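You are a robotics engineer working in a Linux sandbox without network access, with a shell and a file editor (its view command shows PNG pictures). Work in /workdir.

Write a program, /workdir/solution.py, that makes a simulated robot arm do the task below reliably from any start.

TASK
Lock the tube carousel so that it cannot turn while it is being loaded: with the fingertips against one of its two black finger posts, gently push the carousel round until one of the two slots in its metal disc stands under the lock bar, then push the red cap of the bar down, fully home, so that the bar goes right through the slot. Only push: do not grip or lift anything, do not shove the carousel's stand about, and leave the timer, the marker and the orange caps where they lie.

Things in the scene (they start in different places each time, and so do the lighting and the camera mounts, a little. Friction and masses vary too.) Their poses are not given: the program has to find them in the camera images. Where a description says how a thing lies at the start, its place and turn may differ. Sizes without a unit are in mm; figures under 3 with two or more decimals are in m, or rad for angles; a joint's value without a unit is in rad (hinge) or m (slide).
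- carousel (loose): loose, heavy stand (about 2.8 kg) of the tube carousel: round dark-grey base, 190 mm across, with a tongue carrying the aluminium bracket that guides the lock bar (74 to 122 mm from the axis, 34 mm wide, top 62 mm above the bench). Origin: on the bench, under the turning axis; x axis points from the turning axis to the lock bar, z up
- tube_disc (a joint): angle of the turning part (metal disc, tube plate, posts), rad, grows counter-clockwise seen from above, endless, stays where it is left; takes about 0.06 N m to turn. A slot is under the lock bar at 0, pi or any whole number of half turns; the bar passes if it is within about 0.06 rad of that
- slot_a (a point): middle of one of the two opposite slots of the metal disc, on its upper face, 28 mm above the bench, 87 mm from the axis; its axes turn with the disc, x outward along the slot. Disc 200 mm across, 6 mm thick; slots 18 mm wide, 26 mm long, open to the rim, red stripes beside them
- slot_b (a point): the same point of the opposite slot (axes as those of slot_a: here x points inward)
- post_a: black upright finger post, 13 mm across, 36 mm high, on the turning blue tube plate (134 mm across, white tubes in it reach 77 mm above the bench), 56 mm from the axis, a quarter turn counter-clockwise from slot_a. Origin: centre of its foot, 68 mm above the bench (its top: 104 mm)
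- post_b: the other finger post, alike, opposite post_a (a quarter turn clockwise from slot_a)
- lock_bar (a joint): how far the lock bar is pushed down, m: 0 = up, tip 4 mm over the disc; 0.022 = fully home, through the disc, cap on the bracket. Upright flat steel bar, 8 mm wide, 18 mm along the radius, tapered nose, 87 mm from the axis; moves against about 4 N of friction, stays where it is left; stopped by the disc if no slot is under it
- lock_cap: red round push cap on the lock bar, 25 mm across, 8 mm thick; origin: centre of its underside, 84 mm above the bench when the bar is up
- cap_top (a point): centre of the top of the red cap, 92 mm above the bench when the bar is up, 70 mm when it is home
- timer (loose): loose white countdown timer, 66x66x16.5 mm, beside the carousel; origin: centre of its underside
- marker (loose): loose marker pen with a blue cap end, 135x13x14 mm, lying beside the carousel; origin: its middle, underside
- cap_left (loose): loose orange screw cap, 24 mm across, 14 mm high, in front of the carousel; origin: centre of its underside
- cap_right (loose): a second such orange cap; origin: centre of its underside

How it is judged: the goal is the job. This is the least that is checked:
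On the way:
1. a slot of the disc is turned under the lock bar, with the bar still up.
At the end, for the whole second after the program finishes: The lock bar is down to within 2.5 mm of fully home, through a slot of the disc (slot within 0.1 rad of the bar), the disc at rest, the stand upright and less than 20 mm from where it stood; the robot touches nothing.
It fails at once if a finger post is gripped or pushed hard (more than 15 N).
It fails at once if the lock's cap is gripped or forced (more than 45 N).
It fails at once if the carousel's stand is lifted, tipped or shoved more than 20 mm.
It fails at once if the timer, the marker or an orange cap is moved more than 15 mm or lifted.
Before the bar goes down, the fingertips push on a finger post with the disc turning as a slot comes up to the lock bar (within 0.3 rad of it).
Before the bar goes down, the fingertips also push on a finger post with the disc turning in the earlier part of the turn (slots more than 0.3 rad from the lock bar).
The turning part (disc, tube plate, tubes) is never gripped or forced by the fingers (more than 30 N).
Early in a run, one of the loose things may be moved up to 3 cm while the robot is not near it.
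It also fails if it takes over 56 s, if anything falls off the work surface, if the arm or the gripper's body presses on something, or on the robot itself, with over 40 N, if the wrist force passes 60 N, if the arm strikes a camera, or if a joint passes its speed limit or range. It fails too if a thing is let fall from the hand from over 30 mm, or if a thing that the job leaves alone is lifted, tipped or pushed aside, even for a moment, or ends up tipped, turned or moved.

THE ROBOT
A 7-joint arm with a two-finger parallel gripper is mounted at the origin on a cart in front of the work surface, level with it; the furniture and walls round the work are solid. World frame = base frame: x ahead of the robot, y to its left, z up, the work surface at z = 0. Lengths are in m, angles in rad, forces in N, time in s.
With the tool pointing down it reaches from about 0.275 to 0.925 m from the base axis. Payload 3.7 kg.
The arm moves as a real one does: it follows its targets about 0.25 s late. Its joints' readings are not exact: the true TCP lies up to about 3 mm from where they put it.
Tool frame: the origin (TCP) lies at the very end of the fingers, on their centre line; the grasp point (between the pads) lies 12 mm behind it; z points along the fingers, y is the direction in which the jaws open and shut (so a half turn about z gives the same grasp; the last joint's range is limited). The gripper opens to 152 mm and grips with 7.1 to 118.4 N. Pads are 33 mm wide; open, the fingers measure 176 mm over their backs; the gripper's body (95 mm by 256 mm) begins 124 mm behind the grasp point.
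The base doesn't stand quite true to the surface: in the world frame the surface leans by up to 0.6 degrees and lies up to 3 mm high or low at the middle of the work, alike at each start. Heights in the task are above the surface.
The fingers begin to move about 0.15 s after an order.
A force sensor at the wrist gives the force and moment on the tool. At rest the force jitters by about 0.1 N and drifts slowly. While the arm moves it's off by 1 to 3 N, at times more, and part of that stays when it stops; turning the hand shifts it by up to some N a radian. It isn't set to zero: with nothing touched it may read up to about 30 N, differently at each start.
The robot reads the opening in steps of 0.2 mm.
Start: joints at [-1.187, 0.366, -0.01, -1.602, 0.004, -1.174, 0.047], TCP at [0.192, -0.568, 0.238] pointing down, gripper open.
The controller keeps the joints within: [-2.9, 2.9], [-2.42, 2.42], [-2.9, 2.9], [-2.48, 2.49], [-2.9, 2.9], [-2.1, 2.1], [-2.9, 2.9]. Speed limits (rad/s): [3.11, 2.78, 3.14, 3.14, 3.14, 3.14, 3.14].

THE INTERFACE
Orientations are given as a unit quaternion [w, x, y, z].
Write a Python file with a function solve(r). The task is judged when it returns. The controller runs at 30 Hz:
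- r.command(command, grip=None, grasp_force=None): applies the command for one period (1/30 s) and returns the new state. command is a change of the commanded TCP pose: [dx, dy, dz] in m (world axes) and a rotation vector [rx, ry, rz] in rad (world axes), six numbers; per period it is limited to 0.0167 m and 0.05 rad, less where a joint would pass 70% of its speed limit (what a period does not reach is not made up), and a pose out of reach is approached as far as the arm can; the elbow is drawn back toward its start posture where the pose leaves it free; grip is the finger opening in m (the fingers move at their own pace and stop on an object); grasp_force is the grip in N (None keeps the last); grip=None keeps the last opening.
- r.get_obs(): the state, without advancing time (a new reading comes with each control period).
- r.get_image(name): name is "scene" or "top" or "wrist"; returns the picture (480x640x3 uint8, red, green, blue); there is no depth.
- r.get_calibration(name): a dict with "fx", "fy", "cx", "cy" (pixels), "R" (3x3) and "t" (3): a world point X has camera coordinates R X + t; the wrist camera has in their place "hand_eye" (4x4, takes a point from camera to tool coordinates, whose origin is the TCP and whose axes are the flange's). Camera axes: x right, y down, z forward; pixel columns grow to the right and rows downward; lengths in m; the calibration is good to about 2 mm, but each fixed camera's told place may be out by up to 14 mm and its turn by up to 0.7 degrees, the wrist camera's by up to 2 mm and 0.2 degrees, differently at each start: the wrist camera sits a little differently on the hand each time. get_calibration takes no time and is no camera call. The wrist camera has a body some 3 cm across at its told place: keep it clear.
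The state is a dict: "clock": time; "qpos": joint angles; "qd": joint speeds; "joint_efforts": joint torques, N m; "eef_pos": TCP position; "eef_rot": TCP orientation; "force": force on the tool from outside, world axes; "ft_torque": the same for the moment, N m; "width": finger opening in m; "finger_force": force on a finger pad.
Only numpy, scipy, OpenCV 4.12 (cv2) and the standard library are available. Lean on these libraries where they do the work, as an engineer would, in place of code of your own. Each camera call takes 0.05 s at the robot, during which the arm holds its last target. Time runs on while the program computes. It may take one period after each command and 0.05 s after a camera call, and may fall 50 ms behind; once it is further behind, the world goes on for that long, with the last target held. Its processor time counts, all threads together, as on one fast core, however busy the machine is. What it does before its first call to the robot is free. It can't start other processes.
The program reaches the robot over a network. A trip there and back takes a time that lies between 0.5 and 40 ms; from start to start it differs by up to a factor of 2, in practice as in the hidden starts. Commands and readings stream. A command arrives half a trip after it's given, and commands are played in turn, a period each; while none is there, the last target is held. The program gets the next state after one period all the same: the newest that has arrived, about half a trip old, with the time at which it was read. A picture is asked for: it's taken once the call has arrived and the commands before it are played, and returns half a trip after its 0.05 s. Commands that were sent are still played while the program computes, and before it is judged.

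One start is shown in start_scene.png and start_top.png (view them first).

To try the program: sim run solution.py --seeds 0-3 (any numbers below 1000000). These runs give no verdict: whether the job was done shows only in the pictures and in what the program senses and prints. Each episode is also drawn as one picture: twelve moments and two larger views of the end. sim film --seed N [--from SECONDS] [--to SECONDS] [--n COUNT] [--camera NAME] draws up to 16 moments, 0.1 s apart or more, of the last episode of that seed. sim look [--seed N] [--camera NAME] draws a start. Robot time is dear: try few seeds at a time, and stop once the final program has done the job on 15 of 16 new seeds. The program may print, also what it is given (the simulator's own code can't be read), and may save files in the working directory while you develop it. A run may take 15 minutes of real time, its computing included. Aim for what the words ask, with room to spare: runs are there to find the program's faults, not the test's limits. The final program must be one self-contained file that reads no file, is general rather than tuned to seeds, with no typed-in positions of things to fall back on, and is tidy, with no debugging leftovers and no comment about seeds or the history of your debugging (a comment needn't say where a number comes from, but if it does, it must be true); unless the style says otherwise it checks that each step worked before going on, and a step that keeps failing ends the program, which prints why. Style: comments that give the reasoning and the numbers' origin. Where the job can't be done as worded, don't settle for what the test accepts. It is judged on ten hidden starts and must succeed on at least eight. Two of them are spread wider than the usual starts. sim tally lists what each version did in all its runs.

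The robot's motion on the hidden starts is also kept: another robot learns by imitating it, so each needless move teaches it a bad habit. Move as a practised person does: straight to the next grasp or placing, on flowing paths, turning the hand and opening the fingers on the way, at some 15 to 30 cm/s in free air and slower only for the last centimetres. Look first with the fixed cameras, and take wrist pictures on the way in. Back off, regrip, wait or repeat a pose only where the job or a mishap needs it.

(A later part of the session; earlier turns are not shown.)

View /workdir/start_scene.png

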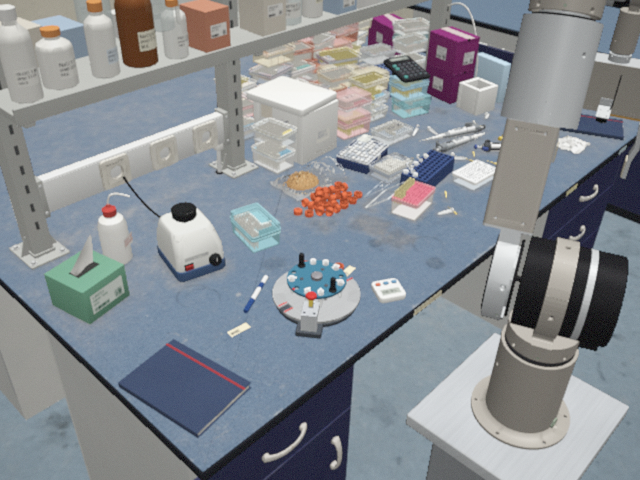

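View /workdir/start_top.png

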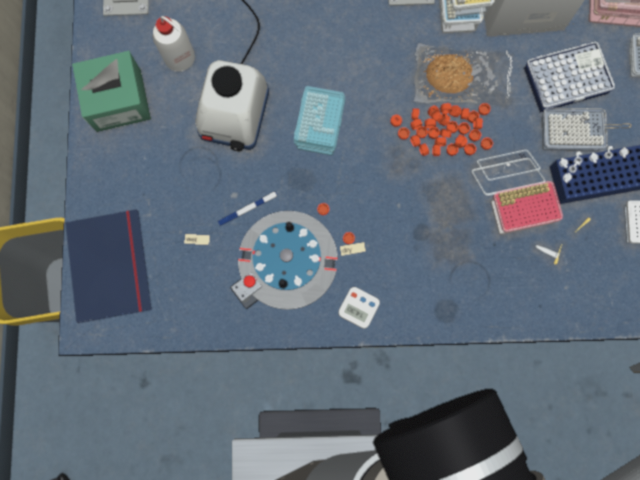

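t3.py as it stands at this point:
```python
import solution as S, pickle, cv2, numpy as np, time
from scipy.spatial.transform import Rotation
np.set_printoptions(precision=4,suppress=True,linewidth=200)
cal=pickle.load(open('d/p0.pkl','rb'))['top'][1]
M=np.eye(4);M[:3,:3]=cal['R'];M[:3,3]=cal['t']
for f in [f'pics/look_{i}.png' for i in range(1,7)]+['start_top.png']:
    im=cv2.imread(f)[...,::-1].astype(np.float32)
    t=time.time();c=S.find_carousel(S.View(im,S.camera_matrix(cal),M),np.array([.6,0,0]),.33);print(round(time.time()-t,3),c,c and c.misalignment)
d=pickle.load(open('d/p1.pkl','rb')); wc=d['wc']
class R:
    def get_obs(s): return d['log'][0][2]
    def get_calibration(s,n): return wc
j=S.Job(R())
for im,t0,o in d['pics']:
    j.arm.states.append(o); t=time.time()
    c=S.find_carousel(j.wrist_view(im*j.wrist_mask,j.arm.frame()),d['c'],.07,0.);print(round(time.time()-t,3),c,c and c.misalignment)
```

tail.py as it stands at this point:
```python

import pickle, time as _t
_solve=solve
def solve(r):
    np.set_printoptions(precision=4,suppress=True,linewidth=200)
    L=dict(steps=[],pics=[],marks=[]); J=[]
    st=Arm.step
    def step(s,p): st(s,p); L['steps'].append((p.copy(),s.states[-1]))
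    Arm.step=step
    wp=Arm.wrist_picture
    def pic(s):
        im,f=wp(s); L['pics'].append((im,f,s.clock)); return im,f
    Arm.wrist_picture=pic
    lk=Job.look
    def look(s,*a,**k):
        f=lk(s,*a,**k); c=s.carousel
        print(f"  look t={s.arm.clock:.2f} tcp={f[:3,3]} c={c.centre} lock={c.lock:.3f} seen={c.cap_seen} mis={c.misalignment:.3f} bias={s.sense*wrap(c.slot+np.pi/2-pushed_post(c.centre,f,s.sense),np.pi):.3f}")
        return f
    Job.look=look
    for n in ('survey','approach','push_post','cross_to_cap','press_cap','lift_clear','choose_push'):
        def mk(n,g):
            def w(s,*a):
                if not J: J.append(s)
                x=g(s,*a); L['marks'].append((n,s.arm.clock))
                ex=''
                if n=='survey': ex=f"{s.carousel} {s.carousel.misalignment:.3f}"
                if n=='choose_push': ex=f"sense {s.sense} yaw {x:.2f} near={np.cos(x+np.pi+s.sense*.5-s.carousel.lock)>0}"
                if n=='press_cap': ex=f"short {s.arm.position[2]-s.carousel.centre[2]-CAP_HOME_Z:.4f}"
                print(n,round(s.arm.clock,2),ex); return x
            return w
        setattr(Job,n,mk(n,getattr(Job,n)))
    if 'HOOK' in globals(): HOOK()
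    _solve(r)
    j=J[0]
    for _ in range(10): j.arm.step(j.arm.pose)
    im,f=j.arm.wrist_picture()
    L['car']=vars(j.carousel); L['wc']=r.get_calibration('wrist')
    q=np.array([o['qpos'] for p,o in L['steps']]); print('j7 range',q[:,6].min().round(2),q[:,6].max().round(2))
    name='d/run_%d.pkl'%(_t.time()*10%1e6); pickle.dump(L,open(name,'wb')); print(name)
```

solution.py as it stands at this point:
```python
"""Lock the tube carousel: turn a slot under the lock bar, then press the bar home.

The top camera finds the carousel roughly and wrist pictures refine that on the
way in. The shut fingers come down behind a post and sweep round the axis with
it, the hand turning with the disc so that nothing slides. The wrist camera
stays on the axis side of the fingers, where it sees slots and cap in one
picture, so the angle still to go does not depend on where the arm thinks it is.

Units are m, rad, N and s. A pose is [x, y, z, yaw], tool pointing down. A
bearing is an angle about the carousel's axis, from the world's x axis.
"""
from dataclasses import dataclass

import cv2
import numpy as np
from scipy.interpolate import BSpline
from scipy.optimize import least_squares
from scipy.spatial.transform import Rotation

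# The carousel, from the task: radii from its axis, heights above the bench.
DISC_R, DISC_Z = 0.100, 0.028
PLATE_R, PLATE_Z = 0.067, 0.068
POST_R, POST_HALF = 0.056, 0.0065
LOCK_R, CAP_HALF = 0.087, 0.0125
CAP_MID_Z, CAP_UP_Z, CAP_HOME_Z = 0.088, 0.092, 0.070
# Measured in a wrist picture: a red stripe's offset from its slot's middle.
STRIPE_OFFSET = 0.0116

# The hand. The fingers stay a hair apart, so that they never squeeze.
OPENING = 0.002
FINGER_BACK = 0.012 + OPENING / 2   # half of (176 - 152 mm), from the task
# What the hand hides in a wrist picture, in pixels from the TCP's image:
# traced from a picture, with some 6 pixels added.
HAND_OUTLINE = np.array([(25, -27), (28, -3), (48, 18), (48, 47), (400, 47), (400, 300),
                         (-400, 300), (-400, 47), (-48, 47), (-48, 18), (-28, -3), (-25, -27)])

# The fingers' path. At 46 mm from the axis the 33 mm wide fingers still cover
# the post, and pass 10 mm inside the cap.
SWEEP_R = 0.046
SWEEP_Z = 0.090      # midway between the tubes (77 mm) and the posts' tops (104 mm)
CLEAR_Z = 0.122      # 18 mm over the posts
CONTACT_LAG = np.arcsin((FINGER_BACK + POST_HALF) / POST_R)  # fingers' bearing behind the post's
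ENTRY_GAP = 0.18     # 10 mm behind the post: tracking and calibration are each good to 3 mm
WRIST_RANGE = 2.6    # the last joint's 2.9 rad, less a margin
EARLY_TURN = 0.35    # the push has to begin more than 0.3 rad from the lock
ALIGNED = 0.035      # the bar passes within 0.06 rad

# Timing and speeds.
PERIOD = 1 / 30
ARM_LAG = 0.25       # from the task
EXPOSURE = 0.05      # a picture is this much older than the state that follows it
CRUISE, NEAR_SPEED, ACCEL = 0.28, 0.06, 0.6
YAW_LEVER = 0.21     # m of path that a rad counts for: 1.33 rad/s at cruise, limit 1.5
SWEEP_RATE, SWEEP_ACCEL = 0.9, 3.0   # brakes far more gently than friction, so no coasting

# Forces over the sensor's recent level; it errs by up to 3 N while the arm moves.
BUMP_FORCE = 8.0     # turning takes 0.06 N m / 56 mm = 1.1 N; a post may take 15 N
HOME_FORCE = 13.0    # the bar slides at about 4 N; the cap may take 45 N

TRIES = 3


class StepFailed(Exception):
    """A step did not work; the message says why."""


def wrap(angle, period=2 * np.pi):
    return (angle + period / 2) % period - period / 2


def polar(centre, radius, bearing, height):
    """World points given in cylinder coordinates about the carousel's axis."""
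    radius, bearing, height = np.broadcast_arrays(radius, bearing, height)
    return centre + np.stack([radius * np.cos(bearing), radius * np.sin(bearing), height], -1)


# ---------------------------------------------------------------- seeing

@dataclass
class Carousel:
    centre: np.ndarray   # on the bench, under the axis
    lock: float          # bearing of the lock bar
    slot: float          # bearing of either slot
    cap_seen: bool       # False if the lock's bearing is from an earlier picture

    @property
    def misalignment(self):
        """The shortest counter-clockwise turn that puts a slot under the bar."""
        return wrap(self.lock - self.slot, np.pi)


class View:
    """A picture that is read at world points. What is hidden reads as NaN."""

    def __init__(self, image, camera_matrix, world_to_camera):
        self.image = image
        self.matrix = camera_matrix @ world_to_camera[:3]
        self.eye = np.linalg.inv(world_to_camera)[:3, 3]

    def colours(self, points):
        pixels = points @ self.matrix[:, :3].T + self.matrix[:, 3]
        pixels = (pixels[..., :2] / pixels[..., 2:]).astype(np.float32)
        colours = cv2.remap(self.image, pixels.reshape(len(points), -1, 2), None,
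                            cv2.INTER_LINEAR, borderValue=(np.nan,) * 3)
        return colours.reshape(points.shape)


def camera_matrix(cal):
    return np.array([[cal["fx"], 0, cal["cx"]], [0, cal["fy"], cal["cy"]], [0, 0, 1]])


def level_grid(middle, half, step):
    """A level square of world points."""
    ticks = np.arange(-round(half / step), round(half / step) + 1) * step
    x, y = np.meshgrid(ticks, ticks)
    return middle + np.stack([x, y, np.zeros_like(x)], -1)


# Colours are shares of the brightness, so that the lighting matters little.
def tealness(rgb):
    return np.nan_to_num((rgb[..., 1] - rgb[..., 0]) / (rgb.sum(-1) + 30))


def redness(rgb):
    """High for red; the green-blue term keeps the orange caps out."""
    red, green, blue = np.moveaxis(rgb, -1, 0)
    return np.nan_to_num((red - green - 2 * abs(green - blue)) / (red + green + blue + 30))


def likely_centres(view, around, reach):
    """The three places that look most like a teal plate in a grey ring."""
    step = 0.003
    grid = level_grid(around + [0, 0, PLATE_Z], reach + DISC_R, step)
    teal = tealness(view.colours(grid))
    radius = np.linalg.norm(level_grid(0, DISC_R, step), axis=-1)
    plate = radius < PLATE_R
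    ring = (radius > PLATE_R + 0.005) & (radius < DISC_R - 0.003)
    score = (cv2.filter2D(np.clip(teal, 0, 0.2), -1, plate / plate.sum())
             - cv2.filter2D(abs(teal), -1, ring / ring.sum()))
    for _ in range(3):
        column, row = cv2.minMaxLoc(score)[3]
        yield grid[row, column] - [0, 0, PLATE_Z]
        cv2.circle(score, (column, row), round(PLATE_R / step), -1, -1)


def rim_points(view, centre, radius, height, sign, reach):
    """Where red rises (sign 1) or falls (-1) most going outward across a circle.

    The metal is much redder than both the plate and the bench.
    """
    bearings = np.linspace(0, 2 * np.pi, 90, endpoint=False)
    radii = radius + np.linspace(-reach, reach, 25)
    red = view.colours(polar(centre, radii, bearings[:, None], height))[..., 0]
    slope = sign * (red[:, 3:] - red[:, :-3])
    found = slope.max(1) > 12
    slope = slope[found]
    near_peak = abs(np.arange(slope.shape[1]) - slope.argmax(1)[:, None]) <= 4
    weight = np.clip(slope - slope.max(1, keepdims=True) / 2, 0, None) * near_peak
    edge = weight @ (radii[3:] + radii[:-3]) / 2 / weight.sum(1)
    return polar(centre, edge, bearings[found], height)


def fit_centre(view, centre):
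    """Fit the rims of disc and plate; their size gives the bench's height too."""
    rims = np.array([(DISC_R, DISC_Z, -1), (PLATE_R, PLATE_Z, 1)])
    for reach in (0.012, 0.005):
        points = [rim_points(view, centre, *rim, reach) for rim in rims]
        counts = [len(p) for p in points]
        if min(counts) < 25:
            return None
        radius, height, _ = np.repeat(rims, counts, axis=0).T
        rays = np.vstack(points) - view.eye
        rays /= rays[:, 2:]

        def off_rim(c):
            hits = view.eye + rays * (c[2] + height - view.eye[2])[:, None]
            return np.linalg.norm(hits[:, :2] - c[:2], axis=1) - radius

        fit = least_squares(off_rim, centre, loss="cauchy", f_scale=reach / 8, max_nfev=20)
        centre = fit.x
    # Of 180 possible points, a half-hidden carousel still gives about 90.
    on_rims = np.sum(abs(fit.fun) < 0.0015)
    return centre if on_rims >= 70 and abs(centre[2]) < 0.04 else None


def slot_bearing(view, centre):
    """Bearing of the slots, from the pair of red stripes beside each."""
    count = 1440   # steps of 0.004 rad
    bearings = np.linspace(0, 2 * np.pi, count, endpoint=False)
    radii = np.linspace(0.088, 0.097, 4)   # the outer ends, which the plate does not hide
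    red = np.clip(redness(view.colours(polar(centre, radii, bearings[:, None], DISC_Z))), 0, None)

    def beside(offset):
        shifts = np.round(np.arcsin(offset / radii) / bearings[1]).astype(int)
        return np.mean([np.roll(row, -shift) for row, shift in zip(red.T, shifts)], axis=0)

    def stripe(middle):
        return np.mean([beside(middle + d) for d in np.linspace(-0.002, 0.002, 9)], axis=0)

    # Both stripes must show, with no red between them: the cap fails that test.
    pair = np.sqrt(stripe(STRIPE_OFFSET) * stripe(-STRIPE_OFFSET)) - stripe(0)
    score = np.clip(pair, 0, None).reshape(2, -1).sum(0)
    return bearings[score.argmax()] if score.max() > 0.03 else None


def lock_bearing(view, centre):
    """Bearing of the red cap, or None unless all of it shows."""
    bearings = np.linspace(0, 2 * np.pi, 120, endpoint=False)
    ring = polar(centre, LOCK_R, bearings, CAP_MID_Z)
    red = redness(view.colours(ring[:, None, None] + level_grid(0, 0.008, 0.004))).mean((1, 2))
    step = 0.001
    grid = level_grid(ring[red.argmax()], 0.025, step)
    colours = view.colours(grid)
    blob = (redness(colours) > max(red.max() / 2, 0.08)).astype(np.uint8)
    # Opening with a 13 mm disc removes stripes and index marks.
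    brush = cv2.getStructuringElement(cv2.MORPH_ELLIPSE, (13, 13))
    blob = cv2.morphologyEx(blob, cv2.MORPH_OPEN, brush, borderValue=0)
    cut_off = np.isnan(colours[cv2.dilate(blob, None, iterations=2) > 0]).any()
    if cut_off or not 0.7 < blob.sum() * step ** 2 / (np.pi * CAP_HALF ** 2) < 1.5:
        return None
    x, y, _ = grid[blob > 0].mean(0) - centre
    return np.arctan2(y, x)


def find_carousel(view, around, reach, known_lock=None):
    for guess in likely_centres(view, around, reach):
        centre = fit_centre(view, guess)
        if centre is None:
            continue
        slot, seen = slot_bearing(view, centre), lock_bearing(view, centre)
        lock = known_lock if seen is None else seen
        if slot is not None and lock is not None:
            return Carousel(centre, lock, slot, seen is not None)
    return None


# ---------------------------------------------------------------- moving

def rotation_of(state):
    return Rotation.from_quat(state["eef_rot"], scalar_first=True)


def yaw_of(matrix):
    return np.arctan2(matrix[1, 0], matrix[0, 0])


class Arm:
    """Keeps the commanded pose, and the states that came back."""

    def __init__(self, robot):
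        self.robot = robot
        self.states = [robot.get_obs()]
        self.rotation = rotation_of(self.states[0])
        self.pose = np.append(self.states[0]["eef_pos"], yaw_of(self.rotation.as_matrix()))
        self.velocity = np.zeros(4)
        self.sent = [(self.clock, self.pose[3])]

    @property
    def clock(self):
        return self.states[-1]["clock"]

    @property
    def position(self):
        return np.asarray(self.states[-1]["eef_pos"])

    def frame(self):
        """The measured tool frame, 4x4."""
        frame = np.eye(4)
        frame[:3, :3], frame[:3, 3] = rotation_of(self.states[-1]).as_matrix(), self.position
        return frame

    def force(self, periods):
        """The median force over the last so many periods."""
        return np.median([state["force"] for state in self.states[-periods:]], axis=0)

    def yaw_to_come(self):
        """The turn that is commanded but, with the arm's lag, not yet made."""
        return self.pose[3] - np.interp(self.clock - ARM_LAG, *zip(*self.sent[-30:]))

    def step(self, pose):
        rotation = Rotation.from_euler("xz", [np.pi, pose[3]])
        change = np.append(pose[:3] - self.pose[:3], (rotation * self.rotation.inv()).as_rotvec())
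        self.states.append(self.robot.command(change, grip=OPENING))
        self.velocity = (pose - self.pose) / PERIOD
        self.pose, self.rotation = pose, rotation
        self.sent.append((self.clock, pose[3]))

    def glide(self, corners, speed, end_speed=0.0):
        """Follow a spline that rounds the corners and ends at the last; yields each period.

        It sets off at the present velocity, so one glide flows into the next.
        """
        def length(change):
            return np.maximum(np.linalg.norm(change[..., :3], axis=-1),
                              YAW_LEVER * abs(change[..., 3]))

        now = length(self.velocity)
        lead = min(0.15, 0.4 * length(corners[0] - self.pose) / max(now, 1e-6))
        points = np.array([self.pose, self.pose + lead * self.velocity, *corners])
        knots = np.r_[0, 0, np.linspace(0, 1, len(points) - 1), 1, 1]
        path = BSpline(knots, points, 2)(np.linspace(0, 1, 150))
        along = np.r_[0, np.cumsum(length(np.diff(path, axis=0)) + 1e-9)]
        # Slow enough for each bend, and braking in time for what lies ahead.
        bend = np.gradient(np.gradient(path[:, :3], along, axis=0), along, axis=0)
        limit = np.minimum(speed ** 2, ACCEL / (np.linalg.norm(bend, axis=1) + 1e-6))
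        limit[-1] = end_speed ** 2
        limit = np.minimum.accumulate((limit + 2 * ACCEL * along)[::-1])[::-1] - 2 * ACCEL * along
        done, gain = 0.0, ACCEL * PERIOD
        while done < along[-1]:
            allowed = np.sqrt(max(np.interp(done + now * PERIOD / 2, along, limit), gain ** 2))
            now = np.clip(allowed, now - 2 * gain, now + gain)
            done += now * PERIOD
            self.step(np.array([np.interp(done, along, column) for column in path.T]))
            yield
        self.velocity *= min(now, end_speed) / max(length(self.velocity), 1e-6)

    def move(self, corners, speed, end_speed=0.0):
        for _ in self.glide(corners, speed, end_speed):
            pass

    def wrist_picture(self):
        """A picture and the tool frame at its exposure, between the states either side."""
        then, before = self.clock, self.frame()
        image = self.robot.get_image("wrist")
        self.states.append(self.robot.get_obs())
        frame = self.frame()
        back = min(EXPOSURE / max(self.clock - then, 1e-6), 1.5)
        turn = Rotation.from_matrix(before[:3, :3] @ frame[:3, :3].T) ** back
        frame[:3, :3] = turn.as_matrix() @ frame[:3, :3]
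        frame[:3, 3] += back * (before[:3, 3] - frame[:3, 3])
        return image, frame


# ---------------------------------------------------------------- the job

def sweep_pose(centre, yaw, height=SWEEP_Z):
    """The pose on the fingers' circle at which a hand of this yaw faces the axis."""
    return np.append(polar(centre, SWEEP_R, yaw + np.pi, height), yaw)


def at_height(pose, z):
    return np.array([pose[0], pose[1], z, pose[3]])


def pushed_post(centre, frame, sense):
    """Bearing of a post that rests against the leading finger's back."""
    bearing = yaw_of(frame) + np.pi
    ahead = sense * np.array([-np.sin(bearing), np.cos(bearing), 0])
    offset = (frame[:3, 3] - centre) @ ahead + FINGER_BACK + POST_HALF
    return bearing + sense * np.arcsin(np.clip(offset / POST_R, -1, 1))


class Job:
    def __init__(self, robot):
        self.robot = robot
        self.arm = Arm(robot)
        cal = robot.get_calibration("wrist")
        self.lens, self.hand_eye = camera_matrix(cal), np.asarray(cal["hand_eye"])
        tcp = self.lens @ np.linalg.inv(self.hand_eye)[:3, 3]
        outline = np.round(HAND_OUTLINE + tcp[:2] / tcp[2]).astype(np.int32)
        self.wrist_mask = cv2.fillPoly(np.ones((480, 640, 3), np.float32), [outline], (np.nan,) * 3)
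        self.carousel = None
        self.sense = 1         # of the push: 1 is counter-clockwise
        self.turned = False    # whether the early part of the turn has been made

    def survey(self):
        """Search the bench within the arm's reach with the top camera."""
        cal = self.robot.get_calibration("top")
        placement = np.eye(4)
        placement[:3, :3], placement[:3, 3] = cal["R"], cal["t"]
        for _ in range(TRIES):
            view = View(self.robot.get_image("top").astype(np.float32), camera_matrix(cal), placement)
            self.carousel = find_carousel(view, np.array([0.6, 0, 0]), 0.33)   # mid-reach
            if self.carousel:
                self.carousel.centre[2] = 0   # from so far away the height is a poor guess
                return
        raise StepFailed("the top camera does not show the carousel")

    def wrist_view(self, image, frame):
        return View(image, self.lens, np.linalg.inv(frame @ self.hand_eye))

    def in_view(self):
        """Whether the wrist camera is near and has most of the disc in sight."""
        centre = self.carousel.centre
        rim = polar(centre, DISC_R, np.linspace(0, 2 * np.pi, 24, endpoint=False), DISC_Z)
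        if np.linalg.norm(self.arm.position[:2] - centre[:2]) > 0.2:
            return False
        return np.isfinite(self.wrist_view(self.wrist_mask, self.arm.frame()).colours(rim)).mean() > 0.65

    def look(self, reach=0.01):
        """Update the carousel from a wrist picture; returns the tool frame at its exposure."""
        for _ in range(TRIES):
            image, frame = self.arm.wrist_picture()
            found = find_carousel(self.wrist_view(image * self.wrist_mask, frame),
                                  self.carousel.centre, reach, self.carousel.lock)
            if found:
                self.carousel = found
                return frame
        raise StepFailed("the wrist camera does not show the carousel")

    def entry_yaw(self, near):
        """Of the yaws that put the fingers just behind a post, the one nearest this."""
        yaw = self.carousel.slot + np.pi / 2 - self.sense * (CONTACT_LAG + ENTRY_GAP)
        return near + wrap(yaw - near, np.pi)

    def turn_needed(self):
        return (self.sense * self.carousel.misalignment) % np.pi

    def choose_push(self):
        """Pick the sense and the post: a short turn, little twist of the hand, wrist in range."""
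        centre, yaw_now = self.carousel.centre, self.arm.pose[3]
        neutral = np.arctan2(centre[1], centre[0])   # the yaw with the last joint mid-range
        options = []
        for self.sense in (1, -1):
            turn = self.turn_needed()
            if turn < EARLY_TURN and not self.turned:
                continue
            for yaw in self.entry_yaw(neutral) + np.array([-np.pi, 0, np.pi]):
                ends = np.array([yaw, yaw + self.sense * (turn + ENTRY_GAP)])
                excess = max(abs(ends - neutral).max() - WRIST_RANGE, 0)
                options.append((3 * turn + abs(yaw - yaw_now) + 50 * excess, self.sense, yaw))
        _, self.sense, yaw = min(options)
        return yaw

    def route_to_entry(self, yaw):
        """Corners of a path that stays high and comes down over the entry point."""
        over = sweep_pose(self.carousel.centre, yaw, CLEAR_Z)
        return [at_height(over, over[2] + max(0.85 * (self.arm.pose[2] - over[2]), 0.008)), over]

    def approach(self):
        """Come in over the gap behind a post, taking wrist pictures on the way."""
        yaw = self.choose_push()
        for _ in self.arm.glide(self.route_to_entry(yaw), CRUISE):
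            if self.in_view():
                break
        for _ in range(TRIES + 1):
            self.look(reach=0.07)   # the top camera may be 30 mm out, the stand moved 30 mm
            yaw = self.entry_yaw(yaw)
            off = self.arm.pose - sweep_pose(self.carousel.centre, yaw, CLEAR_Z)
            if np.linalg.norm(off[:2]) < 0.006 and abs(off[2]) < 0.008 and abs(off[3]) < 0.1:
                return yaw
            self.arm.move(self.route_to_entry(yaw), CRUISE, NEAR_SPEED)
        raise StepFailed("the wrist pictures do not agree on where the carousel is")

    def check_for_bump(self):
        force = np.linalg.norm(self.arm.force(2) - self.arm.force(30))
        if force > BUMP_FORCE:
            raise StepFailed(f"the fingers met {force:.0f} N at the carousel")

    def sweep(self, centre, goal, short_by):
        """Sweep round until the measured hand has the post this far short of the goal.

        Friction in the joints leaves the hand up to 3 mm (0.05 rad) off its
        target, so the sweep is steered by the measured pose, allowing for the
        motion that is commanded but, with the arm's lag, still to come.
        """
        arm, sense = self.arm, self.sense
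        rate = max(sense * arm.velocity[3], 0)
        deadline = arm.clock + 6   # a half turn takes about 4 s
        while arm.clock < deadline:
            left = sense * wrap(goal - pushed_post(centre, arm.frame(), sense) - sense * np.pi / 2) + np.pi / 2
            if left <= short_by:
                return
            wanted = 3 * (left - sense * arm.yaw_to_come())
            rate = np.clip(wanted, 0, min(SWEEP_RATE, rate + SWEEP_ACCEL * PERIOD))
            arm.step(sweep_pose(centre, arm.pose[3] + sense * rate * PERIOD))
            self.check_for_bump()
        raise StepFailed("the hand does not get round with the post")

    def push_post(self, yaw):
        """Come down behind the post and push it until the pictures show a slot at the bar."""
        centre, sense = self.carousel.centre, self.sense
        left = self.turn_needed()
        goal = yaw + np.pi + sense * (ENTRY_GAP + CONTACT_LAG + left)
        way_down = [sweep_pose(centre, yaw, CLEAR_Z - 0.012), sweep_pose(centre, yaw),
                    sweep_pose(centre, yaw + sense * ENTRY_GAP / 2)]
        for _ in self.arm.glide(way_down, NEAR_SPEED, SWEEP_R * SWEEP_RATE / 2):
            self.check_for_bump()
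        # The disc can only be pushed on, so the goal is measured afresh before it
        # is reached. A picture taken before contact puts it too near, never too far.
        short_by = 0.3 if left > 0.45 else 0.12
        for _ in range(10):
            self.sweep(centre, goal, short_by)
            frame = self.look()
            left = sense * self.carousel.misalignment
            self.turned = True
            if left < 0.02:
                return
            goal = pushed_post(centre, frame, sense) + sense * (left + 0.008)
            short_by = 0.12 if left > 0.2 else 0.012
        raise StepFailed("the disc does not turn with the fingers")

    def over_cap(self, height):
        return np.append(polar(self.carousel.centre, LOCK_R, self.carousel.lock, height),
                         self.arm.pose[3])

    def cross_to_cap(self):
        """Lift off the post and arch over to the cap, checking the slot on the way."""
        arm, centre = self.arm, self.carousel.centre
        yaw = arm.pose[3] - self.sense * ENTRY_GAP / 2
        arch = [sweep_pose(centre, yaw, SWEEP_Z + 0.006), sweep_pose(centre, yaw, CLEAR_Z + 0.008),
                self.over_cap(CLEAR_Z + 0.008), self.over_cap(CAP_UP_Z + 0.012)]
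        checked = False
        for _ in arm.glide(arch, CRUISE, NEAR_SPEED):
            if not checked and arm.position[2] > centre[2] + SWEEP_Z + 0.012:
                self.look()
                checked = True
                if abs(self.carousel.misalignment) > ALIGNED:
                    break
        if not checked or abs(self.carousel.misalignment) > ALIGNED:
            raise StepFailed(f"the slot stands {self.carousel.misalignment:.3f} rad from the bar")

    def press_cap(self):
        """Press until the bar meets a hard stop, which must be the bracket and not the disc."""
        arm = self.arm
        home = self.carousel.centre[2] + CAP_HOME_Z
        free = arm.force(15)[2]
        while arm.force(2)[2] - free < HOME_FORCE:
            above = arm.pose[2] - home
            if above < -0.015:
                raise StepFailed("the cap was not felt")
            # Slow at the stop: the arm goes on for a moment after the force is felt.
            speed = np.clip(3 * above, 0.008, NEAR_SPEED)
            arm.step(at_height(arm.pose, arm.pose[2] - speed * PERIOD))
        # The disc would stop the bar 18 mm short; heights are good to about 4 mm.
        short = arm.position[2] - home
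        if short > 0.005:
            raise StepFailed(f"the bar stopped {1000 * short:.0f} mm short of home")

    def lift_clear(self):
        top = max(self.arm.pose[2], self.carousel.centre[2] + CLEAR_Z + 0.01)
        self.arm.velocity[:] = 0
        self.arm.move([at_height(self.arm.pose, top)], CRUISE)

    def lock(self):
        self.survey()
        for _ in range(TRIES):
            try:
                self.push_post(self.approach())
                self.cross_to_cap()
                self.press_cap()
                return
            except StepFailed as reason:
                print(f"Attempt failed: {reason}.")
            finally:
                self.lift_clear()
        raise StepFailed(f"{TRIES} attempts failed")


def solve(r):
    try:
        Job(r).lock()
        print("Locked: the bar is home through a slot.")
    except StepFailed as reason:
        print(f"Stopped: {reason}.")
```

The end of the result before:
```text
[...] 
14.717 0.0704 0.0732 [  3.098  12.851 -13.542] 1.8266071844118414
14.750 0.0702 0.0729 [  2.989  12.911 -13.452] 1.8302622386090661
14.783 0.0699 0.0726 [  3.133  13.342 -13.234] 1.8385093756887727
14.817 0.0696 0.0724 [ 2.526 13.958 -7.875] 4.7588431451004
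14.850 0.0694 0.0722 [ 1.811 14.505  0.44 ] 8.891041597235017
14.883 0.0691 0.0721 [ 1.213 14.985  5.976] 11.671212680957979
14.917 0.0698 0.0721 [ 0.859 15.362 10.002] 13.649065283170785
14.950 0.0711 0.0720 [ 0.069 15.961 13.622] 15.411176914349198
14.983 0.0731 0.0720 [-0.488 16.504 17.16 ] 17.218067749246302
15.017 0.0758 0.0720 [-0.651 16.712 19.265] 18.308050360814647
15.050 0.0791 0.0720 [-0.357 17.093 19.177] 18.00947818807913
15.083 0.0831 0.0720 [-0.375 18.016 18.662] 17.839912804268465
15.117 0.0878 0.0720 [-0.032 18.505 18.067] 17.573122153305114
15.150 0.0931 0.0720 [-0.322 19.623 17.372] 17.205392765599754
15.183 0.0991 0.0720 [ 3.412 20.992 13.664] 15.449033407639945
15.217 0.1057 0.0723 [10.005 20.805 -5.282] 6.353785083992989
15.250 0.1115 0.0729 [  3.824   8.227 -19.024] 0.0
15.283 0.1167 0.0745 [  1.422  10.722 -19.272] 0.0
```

```bash
cd /workdir; python3 - <<'E'
import re
s=open('solution.py').read()
def between(a,b,new):
    global s
    i=s.index(a); j=s.index(b,i); s=s[:i]+new+s[j:]
def rep(a,b):
    global s
    assert s.count(a)==1,a
    s=s.replace(a,b)

between('# The hand. The fingers','# What the hand hides','''# The hand. The fingers stay a hair apart, so that they never squeeze.
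OPENING = 0.002
FINGER_BACK = 0.0115 + OPENING / 2   # a fingertip's thickness, measured in a wrist picture
''')
between("# The fingers' path.",'TRIES = 3','''# The fingers' path. Friction in the joints leaves the hand up to 5 mm off its
# target and the wrist camera may be 3 mm out, so clearances are 10 mm or more.
SWEEP_R = 0.0465     # the 33 mm wide fingers reach 10 mm past the post, and miss the cap by 10
SWEEP_Z = 0.090      # midway between the tubes (77 mm) and the posts' tops (104 mm)
CLEAR_Z = 0.122      # 18 mm over the posts
CONTACT_LAG = np.arcsin((FINGER_BACK + POST_HALF) / POST_R)  # fingers' bearing behind the post's
ENTRY_GAP = 0.3      # the fingers come down 16 mm behind the post
WRIST_RANGE = 2.6    # the last joint's 2.9 rad, less a margin
EARLY_TURN = 0.35    # the push has to begin more than 0.3 rad from the lock
ALIGNED = 0.04       # the bar passes within 0.06 rad

# Timing and speeds.
PERIOD = 1 / 30
ARM_LAG = 0.25       # from the task
EXPOSURE = 0.05      # a picture is this much older than the state that follows it
CRUISE, NEAR_SPEED, ACCEL = 0.28, 0.08, 0.6
YAW_LEVER = 0.21     # m of path that a rad counts for: 1.33 rad/s at cruise, limit 1.5
SWEEP_RATE = 0.55    # rad/s; slow enough for friction to stop the disc with the hand
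NUDGE_RATE = 0.15    # rad/s, for a small correction
RELEASE_SPEED = 0.1  # off the post: brisk, to break every joint's friction at once
RUN_ON = 0.16        # measured: the hand goes on this long after it is called back
SEATING_SPEED = 0.005  # the arm is stiff (20 N/mm, measured), so the run-on adds some 16 N

# Forces over the sensor's recent level; it errs by up to 3 N while the arm moves.
BUMP_FORCE = 8.0     # turning takes 0.06 N m / 56 mm = 1.1 N; a post may take 15 N
HOME_FORCE = 10.0    # the bar slides at about 4 N; the cap may take 45 N

''')
rep('''    cap_seen: bool       # False if the lock's bearing is from an earlier picture
''','')
rep('Carousel(centre, lock, slot, seen is not None)','Carousel(centre, lock, slot)')
between('# Colours are shares','def redness','')
rep('''    """High for red; the green-blue term keeps the orange caps out."""''','''    """Red as a share of the brightness; the green-blue term keeps the orange caps out."""''')
between('def likely_centres','def rim_points','''def likely_centres(view, around, reach):
    """The three places where edges best match the two rims, hidden parts counting for nothing."""
    step = 0.003
    ground = level_grid(around, reach + DISC_R, step)
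    offsets = level_grid(0, DISC_R + 3 * step, step)
    distance = np.linalg.norm(offsets, axis=-1) + 1e-9
    score = 0
    for radius, height, sign in RIMS:
        red = view.colours(ground + [0, 0, height])[..., 0]
        slope_y, slope_x = np.nan_to_num(np.gradient(red))
        strength = np.hypot(slope_x, slope_y) + 10   # so that glaring clutter counts no more
        band = np.exp(-((distance - radius) / step) ** 2)
        for axis, slope in enumerate((slope_x, slope_y)):
            outward = band * offsets[..., axis] / distance / band.sum()
            score += sign * cv2.filter2D(slope / strength, -1, outward, borderType=cv2.BORDER_CONSTANT)
    for _ in range(3):
        column, row = cv2.minMaxLoc(score)[3]
        yield ground[row, column]
        cv2.circle(score, (column, row), 5, -1, -1)


''')
rep('''    """Where red rises (sign 1) or falls (-1) most going outward across a circle.

    The metal is much redder than both the plate and the bench.
    """''','''    """Where the red channel changes most, with the given sign, going outward across a rim."""''')
rep('''    rims = np.array([(DISC_R, DISC_Z, -1), (PLATE_R, PLATE_Z, 1)])
''','')
s=s.replace('for rim in rims]','for rim in RIMS]').replace('np.repeat(rims,','np.repeat(RIMS,')
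rep('''# Measured in a wrist picture: a red''','''# Radius, height and sign of the red channel's step going outward: the metal
# disc has much more red than the blue plate inside it and the blue bench outside.
RIMS = np.array([(DISC_R, DISC_Z, -1), (PLATE_R, PLATE_Z, 1)])
# Measured in a wrist picture: a red''')
rep('''        self.sent = [(self.clock, self.pose[3])]
''','')
rep('''        self.sent.append((self.clock, pose[3]))
''','')
between('    def yaw_to_come','    def step(','')
between('    def frame(self)','    def force(','''    def frame(self, age=0):
        """The measured tool frame, 4x4, so many states ago."""
        state = self.states[-1 - age]
        frame = np.eye(4)
        frame[:3, :3], frame[:3, 3] = rotation_of(state).as_matrix(), state["eef_pos"]
        return frame

''')
rep('''        self.turned = False    # whether the early part of the turn has been made
''','''        self.post_offset = None   # seen bearing of a pushed post less the reckoned one
''')
rep('if turn < EARLY_TURN and not self.turned:','if turn < EARLY_TURN and self.post_offset is None:')
between('    def look(','    def entry_yaw','''    def try_look(self, reach):
        """Update the carousel from a wrist picture; returns the tool frame at its exposure."""
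        image, frame = self.arm.wrist_picture()
        found = find_carousel(self.wrist_view(image * self.wrist_mask, frame),
                              self.carousel.centre, reach, self.carousel.lock)
        if found is None:
            return None
        self.carousel = found
        return frame

    def look(self):
        """As try_look, at close quarters, where the picture has to work."""
        for _ in range(TRIES):
            frame = self.try_look(reach=0.02)
            if frame is not None:
                return frame
        raise StepFailed("the wrist camera does not show the carousel")

''')
between('''        for _ in range(TRIES + 1):''','    def check_for_bump','''        for _ in range(TRIES + 1):
            # The top camera may be 30 mm out, and the stand may have been moved 30 mm.
            seen = self.try_look(reach=0.07) is not None
            yaw = self.entry_yaw(yaw)
            off = abs(self.arm.pose - sweep_pose(self.carousel.centre, yaw, CLEAR_Z))
            if seen and (off < [0.005, 0.005, 0.008, 0.1]).all():
                return yaw
            self.arm.move(self.route_to_entry(yaw), CRUISE, NEAR_SPEED)
        raise StepFailed("the wrist pictures give no steady fix on the carousel")

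''')
between('    def sweep(self','    def lift_clear','''    def left_to_turn(self, frame, turn):
        """What is left of the turn, reckoned from a tool frame and the latest picture."""
        post = pushed_post(self.carousel.centre, frame, self.sense) + (self.post_offset or 0)
        left = self.sense * (self.carousel.lock + np.pi / 2 - post)
        return turn + wrap(left - turn, np.pi)

    def measure_post_offset(self):
        """With the post on the fingers, a picture shows the wrist camera's error sideways."""
        frame = self.look()
        reckoned = pushed_post(self.carousel.centre, frame, self.sense)
        offset = wrap(self.carousel.slot + np.pi / 2 - reckoned, np.pi)
        if abs(offset) > 0.1:   # 5.6 mm, more than the calibration can explain
            raise StepFailed("the disc does not turn with the fingers")
        self.post_offset = offset

    def push_post(self, yaw):
        """Come down behind the post and sweep round with it until a slot is about to arrive.

        The rate is steady to the end: in slowing down, some joints stick while
        the elbow drifts on, and the hand wanders by millimetres. The end is
        timed from the measured pose and speed, as the hand lags its target.
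        """
        arm, centre, sense = self.arm, self.carousel.centre, self.sense
        for _ in arm.glide([sweep_pose(centre, yaw, SWEEP_Z + 0.014)], NEAR_SPEED, NEAR_SPEED):
            self.check_for_bump()
        left = turn = self.turn_needed()
        full_rate = SWEEP_RATE if turn > EARLY_TURN else NUDGE_RATE
        # Once the post is surely on the fingers, and early enough for the rate to steady again.
        look_at = min(0.55, turn - 0.12) if turn > EARLY_TURN else -np.inf
        rate, height = 0, arm.pose[2] - centre[2]
        while sense * (arm.pose[3] - yaw) < ENTRY_GAP + turn + 0.3:
            left = self.left_to_turn(arm.frame(), left)
            if left < look_at:
                self.measure_post_offset()
                look_at = -np.inf
                continue
            span = max(arm.clock - arm.states[-4]["clock"], PERIOD)
            true_rate = max(self.left_to_turn(arm.frame(age=3), left) - left, 0) / span
            spare = left - true_rate * RUN_ON
            rate = min(rate + full_rate / 6, full_rate)
            height += (SWEEP_Z - height) / 6
            arm.step(sweep_pose(centre, arm.pose[3] + sense * np.clip(spare, 0, rate * PERIOD), height))
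            self.check_for_bump()
            if spare < rate * PERIOD:
                return
        raise StepFailed("the hand does not get round with the post")

    def cross_to_cap(self):
        """Draw back off the post and arch over to the cap, checking the slot on the way."""
        arm, centre, lock = self.arm, self.carousel.centre, self.carousel.lock
        yaw = arm.pose[3]
        backward = self.sense * np.array([-np.sin(yaw), np.cos(yaw), 0, 0])
        post_in_the_way = backward[:2] @ [np.cos(lock), np.sin(lock)] < 0
        top = centre[2] + (CLEAR_Z + 0.008 if post_in_the_way else CAP_UP_Z + 0.024)
        released = arm.pose + 0.012 * backward
        over_cap = np.append(polar(centre, LOCK_R, lock, CAP_UP_Z + 0.012), yaw)
        arm.velocity = RELEASE_SPEED * backward
        path = arm.glide([released, at_height(released, top), at_height(over_cap, top), over_cap],
                         CRUISE, NEAR_SPEED)
        at_rest = arm.clock + ARM_LAG + 0.1
        for _ in path:
            if arm.clock > at_rest:
                break
        self.look()
        if abs(self.carousel.misalignment) > ALIGNED:
            raise StepFailed(f"the slot stands {self.carousel.misalignment:.3f} rad from the bar")
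        for _ in path:
            pass

    def press_cap(self):
        """Press until the bar meets a hard stop, which must be the bracket and not the disc.

        Returns how far over the expected height the stop came.
        """
        arm = self.arm
        home = self.carousel.centre[2] + CAP_HOME_Z
        free = arm.force(15)[2]
        while arm.force(1)[2] - free < HOME_FORCE:
            above = arm.pose[2] - home
            if above < -0.012:
                raise StepFailed("the cap was not felt")
            speed = np.clip(6 * (above - 0.002), SEATING_SPEED, NEAR_SPEED)
            arm.step(at_height(arm.pose, arm.pose[2] - speed * PERIOD))
        # The disc would stop the bar 18 mm short; heights are good to about 3 mm.
        short = arm.position[2] - home
        if short > 0.004:
            raise StepFailed(f"the bar stopped {1000 * short:.0f} mm short of home")
        return short

''')
rep('''        top = max(self.arm.pose[2], self.carousel.centre[2] + CLEAR_Z + 0.01)
        self.arm.velocity[:] = 0
''','''        top = max(self.arm.pose[2] + 0.005, self.carousel.centre[2] + CLEAR_Z + 0.01)
        self.arm.velocity = np.array([0, 0, RELEASE_SPEED, 0])
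''')
rep('''                self.press_cap()
                return
''','''                return self.press_cap()
''')
rep('''        Job(r).lock()
        print("Locked: the bar is home through a slot.")
''','''        job = Job(r)
        short = job.lock()
        print(f"Locked: slot {job.carousel.misalignment:+.3f} rad from the bar, "
              f"hard stop {1000 * short:+.1f} mm from the expected height.")
''')
open('solution.py','w').write(s)
t=open('tail.py').read()
t=t.replace('lk=Job.look','lk=Job.try_look').replace('Job.look=look','Job.try_look=look').replace("f=lk(s,*a,**k); c=s.carousel","l0=s.carousel.lock; f=lk(s,*a,**k); c=s.carousel\n        if f is None: print('  look FAILED',s.arm.clock); return f").replace('c.cap_seen','c.lock!=l0')
open('tail.py','w').write(t)
E
python3 t3.py; cat > t4.py <<'E'
import solution as S, pickle, numpy as np, time,sys
np.set_printoptions(precision=4,suppress=True,linewidth=200)
L=pickle.load(open(sys.argv[1],'rb'))
class R:
    def get_obs(s): return L['steps'][0][1]
    def get_calibration(s,n): return L['wc']
j=S.Job(R())
for im,f,t in L['pics']:
    t0=time.time(); c=S.find_carousel(j.wrist_view(im*j.wrist_mask,f),L['car']['centre']+[.04,-.04,0],.07,0.);print(round(t,2),round(time.time()-t0,3),c and (c.centre,round(c.lock,3),round(c.misalignment,3)))
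E
python3 t4.py d/run_147339.pkl
```

```text
0.035 Carousel(centre=array([0.5197, 0.0851, 0.0056]), lock=np.float64(-2.12034264460949), slot=np.float64(0.11344640137963143)) 0.9078036076006715
0.028 Carousel(centre=array([0.5386, 0.0834, 0.0144]), lock=np.float64(-2.6381945650812813), slot=np.float64(1.6667894356545847)) -1.1633913471460726
0.028 Carousel(centre=array([ 0.5311,  0.0708, -0.0159]), lock=np.float64(-2.847495793337351), slot=np.float64(2.081305133003238)) 1.3543843808389973
0.029 Carousel(centre=array([ 0.5213,  0.0949, -0.0085]), lock=np.float64(-2.7205113100754637), slot=np.float64(1.1301006906663285)) -0.7090193471519992
0.027 Carousel(centre=array([0.473 , 0.0495, 0.0051]), lock=np.float64(-0.45372043653672733), slot=np.float64(1.3395402009056478)) 1.3483320161474177
0.027 Carousel(centre=array([ 0.5105,  0.1763, -0.0249]), lock=np.float64(-1.2218637623335158), slot=np.float64(2.522000769131806)) -0.6022718778755287
0.027 Carousel(centre=array([ 0.5115,  0.0448, -0.0188]), lock=np.float64(2.2113424721582855), slot=np.float64(1.4660765716752369)) 0.7452659004830489
0.015 Carousel(centre=array([0.5017, 0.1108, 0.0016]), lock=np.float64(-2.048954472080405), slot=np.float64(0.17889624832941878)) 0.9137419331799692
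0.013 Carousel(centre=array([0.5059, 0.1055, 0.0001]), lock=np.float64(-2.054760003007355), slot=np.float64(0.17453292519943295)) 0.9122997253830052
0.013 Carousel(centre=array([0.5135, 0.1025, 0.0008]), lock=0.0, slot=np.float64(0.17453292519943295)) -0.17453292519943298
0.013 Carousel(centre=array([0.515 , 0.095 , 0.0006]), lock=0.0, slot=np.float64(0.15707963267948966)) -0.15707963267948966
0.013 Carousel(centre=array([0.5111, 0.086 , 0.0008]), lock=0.0, slot=np.float64(0.12217304763960307)) -0.12217304763960302
0.013 Carousel(centre=array([0.5106, 0.0854, 0.001 ]), lock=0.0, slot=np.float64(0.1265363707695889)) -0.126536370769589
0.013 Carousel(centre=array([0.5112, 0.0875, 0.0021]), lock=np.float64(-2.109162403071923), slot=np.float64(0.1265363707695889)) 0.9058938797482812
2.95 0.018 (array([0.5129, 0.088 , 0.0012]), np.float64(-2.112), np.float64(0.907))
3.01 0.014 (array([0.5128, 0.0879, 0.0012]), np.float64(-2.113), np.float64(0.902))
3.07 0.014 (array([0.5137, 0.0896, 0.0008]), np.float64(-2.113), np.float64(0.902))
3.19 0.014 (array([0.5129, 0.0878, 0.0015]), np.float64(-2.111), np.float64(0.904))
3.25 0.013 (array([0.513 , 0.088 , 0.0015]), np.float64(-2.111), np.float64(0.904))
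4.08 0.013 (array([0.5128, 0.088 , 0.0003]), np.float64(-2.109), np.float64(0.906))
6.04 0.013 (array([0.512 , 0.0883, 0.0015]), np.float64(-2.109), np.float64(0.299))
6.53 0.013 (array([0.5118, 0.0882, 0.0016]), np.float64(-2.109), np.float64(0.112))
7.2 0.012 (array([0.5115, 0.0882, 0.0016]), np.float64(-2.107), np.float64(0.0))
7.83 0.012 (array([0.5118, 0.0882, 0.0016]), np.float64(-2.109), np.float64(-0.036))
8.15 0.012 (array([0.5118, 0.0883, 0.0016]), np.float64(-2.109), np.float64(-0.036))
9.38 0.012 (array([0.5108, 0.0875, 0.0015]), np.float64(-2.102), np.float64(-0.034))
10.64 0.013 (array([0.511 , 0.0874, 0.0017]), np.float64(-2.104), np.float64(-0.032))
10.73 0.012 (array([0.511 , 0.0875, 0.0017]), np.float64(-2.105), np.float64(-0.032))
10.87 0.012 (array([0.511 , 0.0875, 0.0017]), np.float64(-2.106), np.float64(-0.033))
11.36 0.012 (array([0.511 , 0.0875, 0.0017]), np.float64(-2.106), np.float64(-0.025))
12.02 0.012 (array([0.511 , 0.0875, 0.0017]), np.float64(-2.107), np.float64(-0.004))
12.65 0.012 (array([0.5111, 0.0874, 0.0027]), np.float64(-2.105), np.float64(0.002))
15.94 0.012 (array([0.5108, 0.0875, 0.0021]), np.float64(1.268), np.float64(0.234))
```

```bash
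cd /workdir; python3 - <<'E'
s=open('solution.py').read()
def rep(a,b):
    global s
    assert s.count(a)==1,a
    s=s.replace(a,b)
rep('2 * abs(green - blue)','3 * abs(green - blue)')
rep('''def lock_bearing(view, centre):
    """Bearing of the red cap, or None unless all of it shows."""
    bearings = np.linspace(0, 2 * np.pi, 120, endpoint=False)
''','''def lock_bearing(view, centre, known):
    """Bearing of the red cap, sought near the known one if any; None unless all of it shows."""
    bearings = np.arange(0, 2 * np.pi, 0.05) if known is None else known + np.arange(-0.4, 0.4, 0.05)
''')
rep('max(red.max() / 2, 0.08)','max(red.max() / 2, 0.15)')
rep('lock_bearing(view, centre)\n','lock_bearing(view, centre, known_lock)\n')
open('solution.py','w').write(s)
E
sed -i 's/.07,0\.)/.07,None)/' t3.py t4.py; python3 t3.py | cut -c1-150; python3 t4.py d/run_147339.pkl | tail -3
python3 - <<'E'
import solution as S,cv2,numpy as np,pickle
for i in range(1,7):
    r=S.redness(cv2.imread(f'/workdir/pics/look_{i}.png')[170:340,170:340,::-1].astype(np.float32)); print(np.sort(r.ravel())[[-1,-50,-120]])
E
cat solution.py tail.py > dbg.py; sim run dbg.py --seeds 0-2
```

```text
0.029 Carousel(centre=array([0.5197, 0.0851, 0.0056]), lock=np.float64(-2.119001481479337), slot=np.float64(0.11344640137963143)) 0.9091447707308244
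0.025 Carousel(centre=array([0.5386, 0.0834, 0.0144]), lock=np.float64(-2.638434841071222), slot=np.float64(1.6667894356545847)) -1.1636316231360135
0.024 Carousel(centre=array([ 0.5311,  0.0708, -0.0159]), lock=np.float64(-2.8490335449239517), slot=np.float64(2.081305133003238)) 1.3528466292523964
0.023 Carousel(centre=array([ 0.5213,  0.0949, -0.0085]), lock=np.float64(-2.7213801796522046), slot=np.float64(1.1301006906663285)) -0.70988821672874
0.024 Carousel(centre=array([0.473 , 0.0495, 0.0051]), lock=np.float64(-0.4546561229323405), slot=np.float64(1.3395402009056478)) 1.3473963297518048
0.025 Carousel(centre=array([ 0.5105,  0.1763, -0.0249]), lock=np.float64(-1.2208811175502006), slot=np.float64(2.522000769131806)) -0.601289233092213
0.025 Carousel(centre=array([ 0.5115,  0.0448, -0.0188]), lock=np.float64(2.2107794483847054), slot=np.float64(1.4660765716752369)) 0.7447028767094688
0.013 Carousel(centre=array([0.5017, 0.1108, 0.0016]), lock=np.float64(-2.048557779956988), slot=np.float64(0.17889624832941878)) 0.9141386253033863
0.012 Carousel(centre=array([0.5059, 0.1055, 0.0001]), lock=np.float64(-2.055900574097093), slot=np.float64(0.17453292519943295)) 0.9111591542932675
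0.025 None None
0.025 None None
0.021 None None
0.015 None None
0.012 Carousel(centre=array([0.5112, 0.0875, 0.0021]), lock=np.float64(-2.1098336425614743), slot=np.float64(0.1265363707695889)) 0.9052226402587298
12.02 0.011 (array([0.511 , 0.0875, 0.0017]), np.float64(-2.108), np.float64(-0.005))
12.65 0.012 (array([0.5111, 0.0874, 0.0027]), np.float64(-2.106), np.float64(0.001))
15.94 0.019 None
[0.3931624  0.3638889  0.15929204]
[0.3960674  0.37362638 0.17444718]
[0.38650307 0.34971097 0.18313253]
[0.3796034  0.34025973 0.16935484]
[0.39130434 0.35789475 0.2       ]
[0.39130434 0.34560907 0.18483412]
seed 0: ran (11.32 s)
  peaks (forces smoothed over 0.04 s; joint_speed as a share of its limit): {'wrist_N': 23.18, 'joint_speed': 0.31}
  printed:
    survey 0.0 Carousel(centre=array([0.5197, 0.0851, 0.    ]), lock=np.float64(-2.119001481479337), slot=np.float64(0.11344640137963143)) 0.909
    choose_push 0.0 sense 1 yaw -2.10 near=False
      look t=2.92 tcp=[0.483  0.0106 0.2073] c=[0.513  0.0883 0.0006] lock=-2.119 seen=False mis=0.905 bias=0.237
      look t=3.71 tcp=[0.5376 0.1244 0.1569] c=[0.513  0.0878 0.0014] lock=-2.110 seen=True mis=0.905 bias=0.360
    approach 3.71 
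      look t=5.47 tcp=[0.5057 0.1326 0.0866] c=[0.5123 0.0883 0.0015] lock=-2.105 seen=True mis=0.548 bias=0.000
    push_post 6.34 
      look t=6.77 tcp=[0.4849 0.1257 0.0887] c=[0.5115 0.0882 0.0017] lock=-2.108 seen=True mis=0.022 bias=0.037
    cross_to_cap 7.67 
    press_cap 9.1 short 0.0006
    lift_clear 9.63 
    Locked: slot +0.022 rad from the bar, hard stop +0.6 mm from the expected height.
    j7 range 0.05 2.47
    d/run_149331.pkl
seed 1: ran (11.49 s)
  peaks (forces smoothed over 0.04 s; joint_speed as a share of its limit): {'wrist_N': 21.16, 'joint_speed': 0.17}
  printed:
    survey 0.0 Carousel(centre=array([0.4987, 0.0772, 0.    ]), lock=np.float64(-2.646618696563803), slot=np.float64(1.6493361431346414)) -1.154
    choose_push 0.0 sense -1 yaw 0.72 near=True
      look t=2.46 tcp=[ 0.4071 -0.0904  0.2186] c=[0.5069 0.0661 0.0014] lock=-2.643 seen=True mis=-1.164 bias=-1.369
      look t=3.36 tcp=[0.4767 0.0341 0.1559] c=[ 0.5065  0.0623 -0.    ] lock=-2.643 seen=False mis=-1.159 bias=0.317
    approach 3.36 
      look t=5.86 tcp=[0.4584 0.071  0.0879] c=[0.5084 0.0633 0.0013] lock=-2.653 seen=True mis=-0.541 bias=0.034
    push_post 6.76 
      look t=7.19 tcp=[0.4692 0.0915 0.0885] c=[0.5094 0.0631 0.0016] lock=-2.651 seen=True mis=-0.029 bias=0.061
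    cross_to_cap 7.86 
    press_cap 9.26 short 0.0010
    lift_clear 9.79 
    Locked: slot -0.029 rad from the bar, hard stop +1.0 mm from the expected height.
    j7 range -0.5 1.06
    d/run_149335.pkl
seed 2: ran (11.69 s)
  peaks (forces smoothed over 0.04 s; joint_speed as a share of its limit): {'wrist_N': 31.89, 'joint_speed': 0.2}
  printed:
    survey 0.0 Carousel(centre=array([0.5156, 0.0617, 0.    ]), lock=np.float64(-2.8705716887092017), slot=np.float64(2.055125194223323)) 1.357
    choose_push 0.0 sense 1 yaw -0.16 near=True
      look t=2.45 tcp=[ 0.4033 -0.0899  0.2215] c=[0.5041 0.0612 0.0008] lock=-2.870 seen=True mis=1.354 bias=-0.650
      look t=3.41 tcp=[0.4619 0.0673 0.1588] c=[0.5038 0.0601 0.0002] lock=-2.870 seen=False mis=1.354 bias=0.310
    approach 3.41 
      look t=6.28 tcp=[0.4765 0.0224 0.0877] c=[0.5048 0.0584 0.0008] lock=-2.856 seen=True mis=0.591 bias=-0.014
    push_post 7.17 
      look t=7.60 tcp=[0.4995 0.0114 0.0879] c=[0.5054 0.0582 0.0009] lock=-2.863 seen=True mis=0.008 bias=0.016
    cross_to_cap 8.27 
    press_cap 9.47 short 0.0017
    lift_clear 10.0 
    Locked: slot +0.008 rad from the bar, hard stop +1.7 mm from the expected height.
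    j7 range -1.55 0.47
    d/run_149340.pkl
seed 0 drawn, picture: /workdir/pics/film_6_0.png
seed 1 drawn, picture: /workdir/pics/film_6_1.png
seed 2 drawn, picture: /workdir/pics/film_6_2.png
3 run
```

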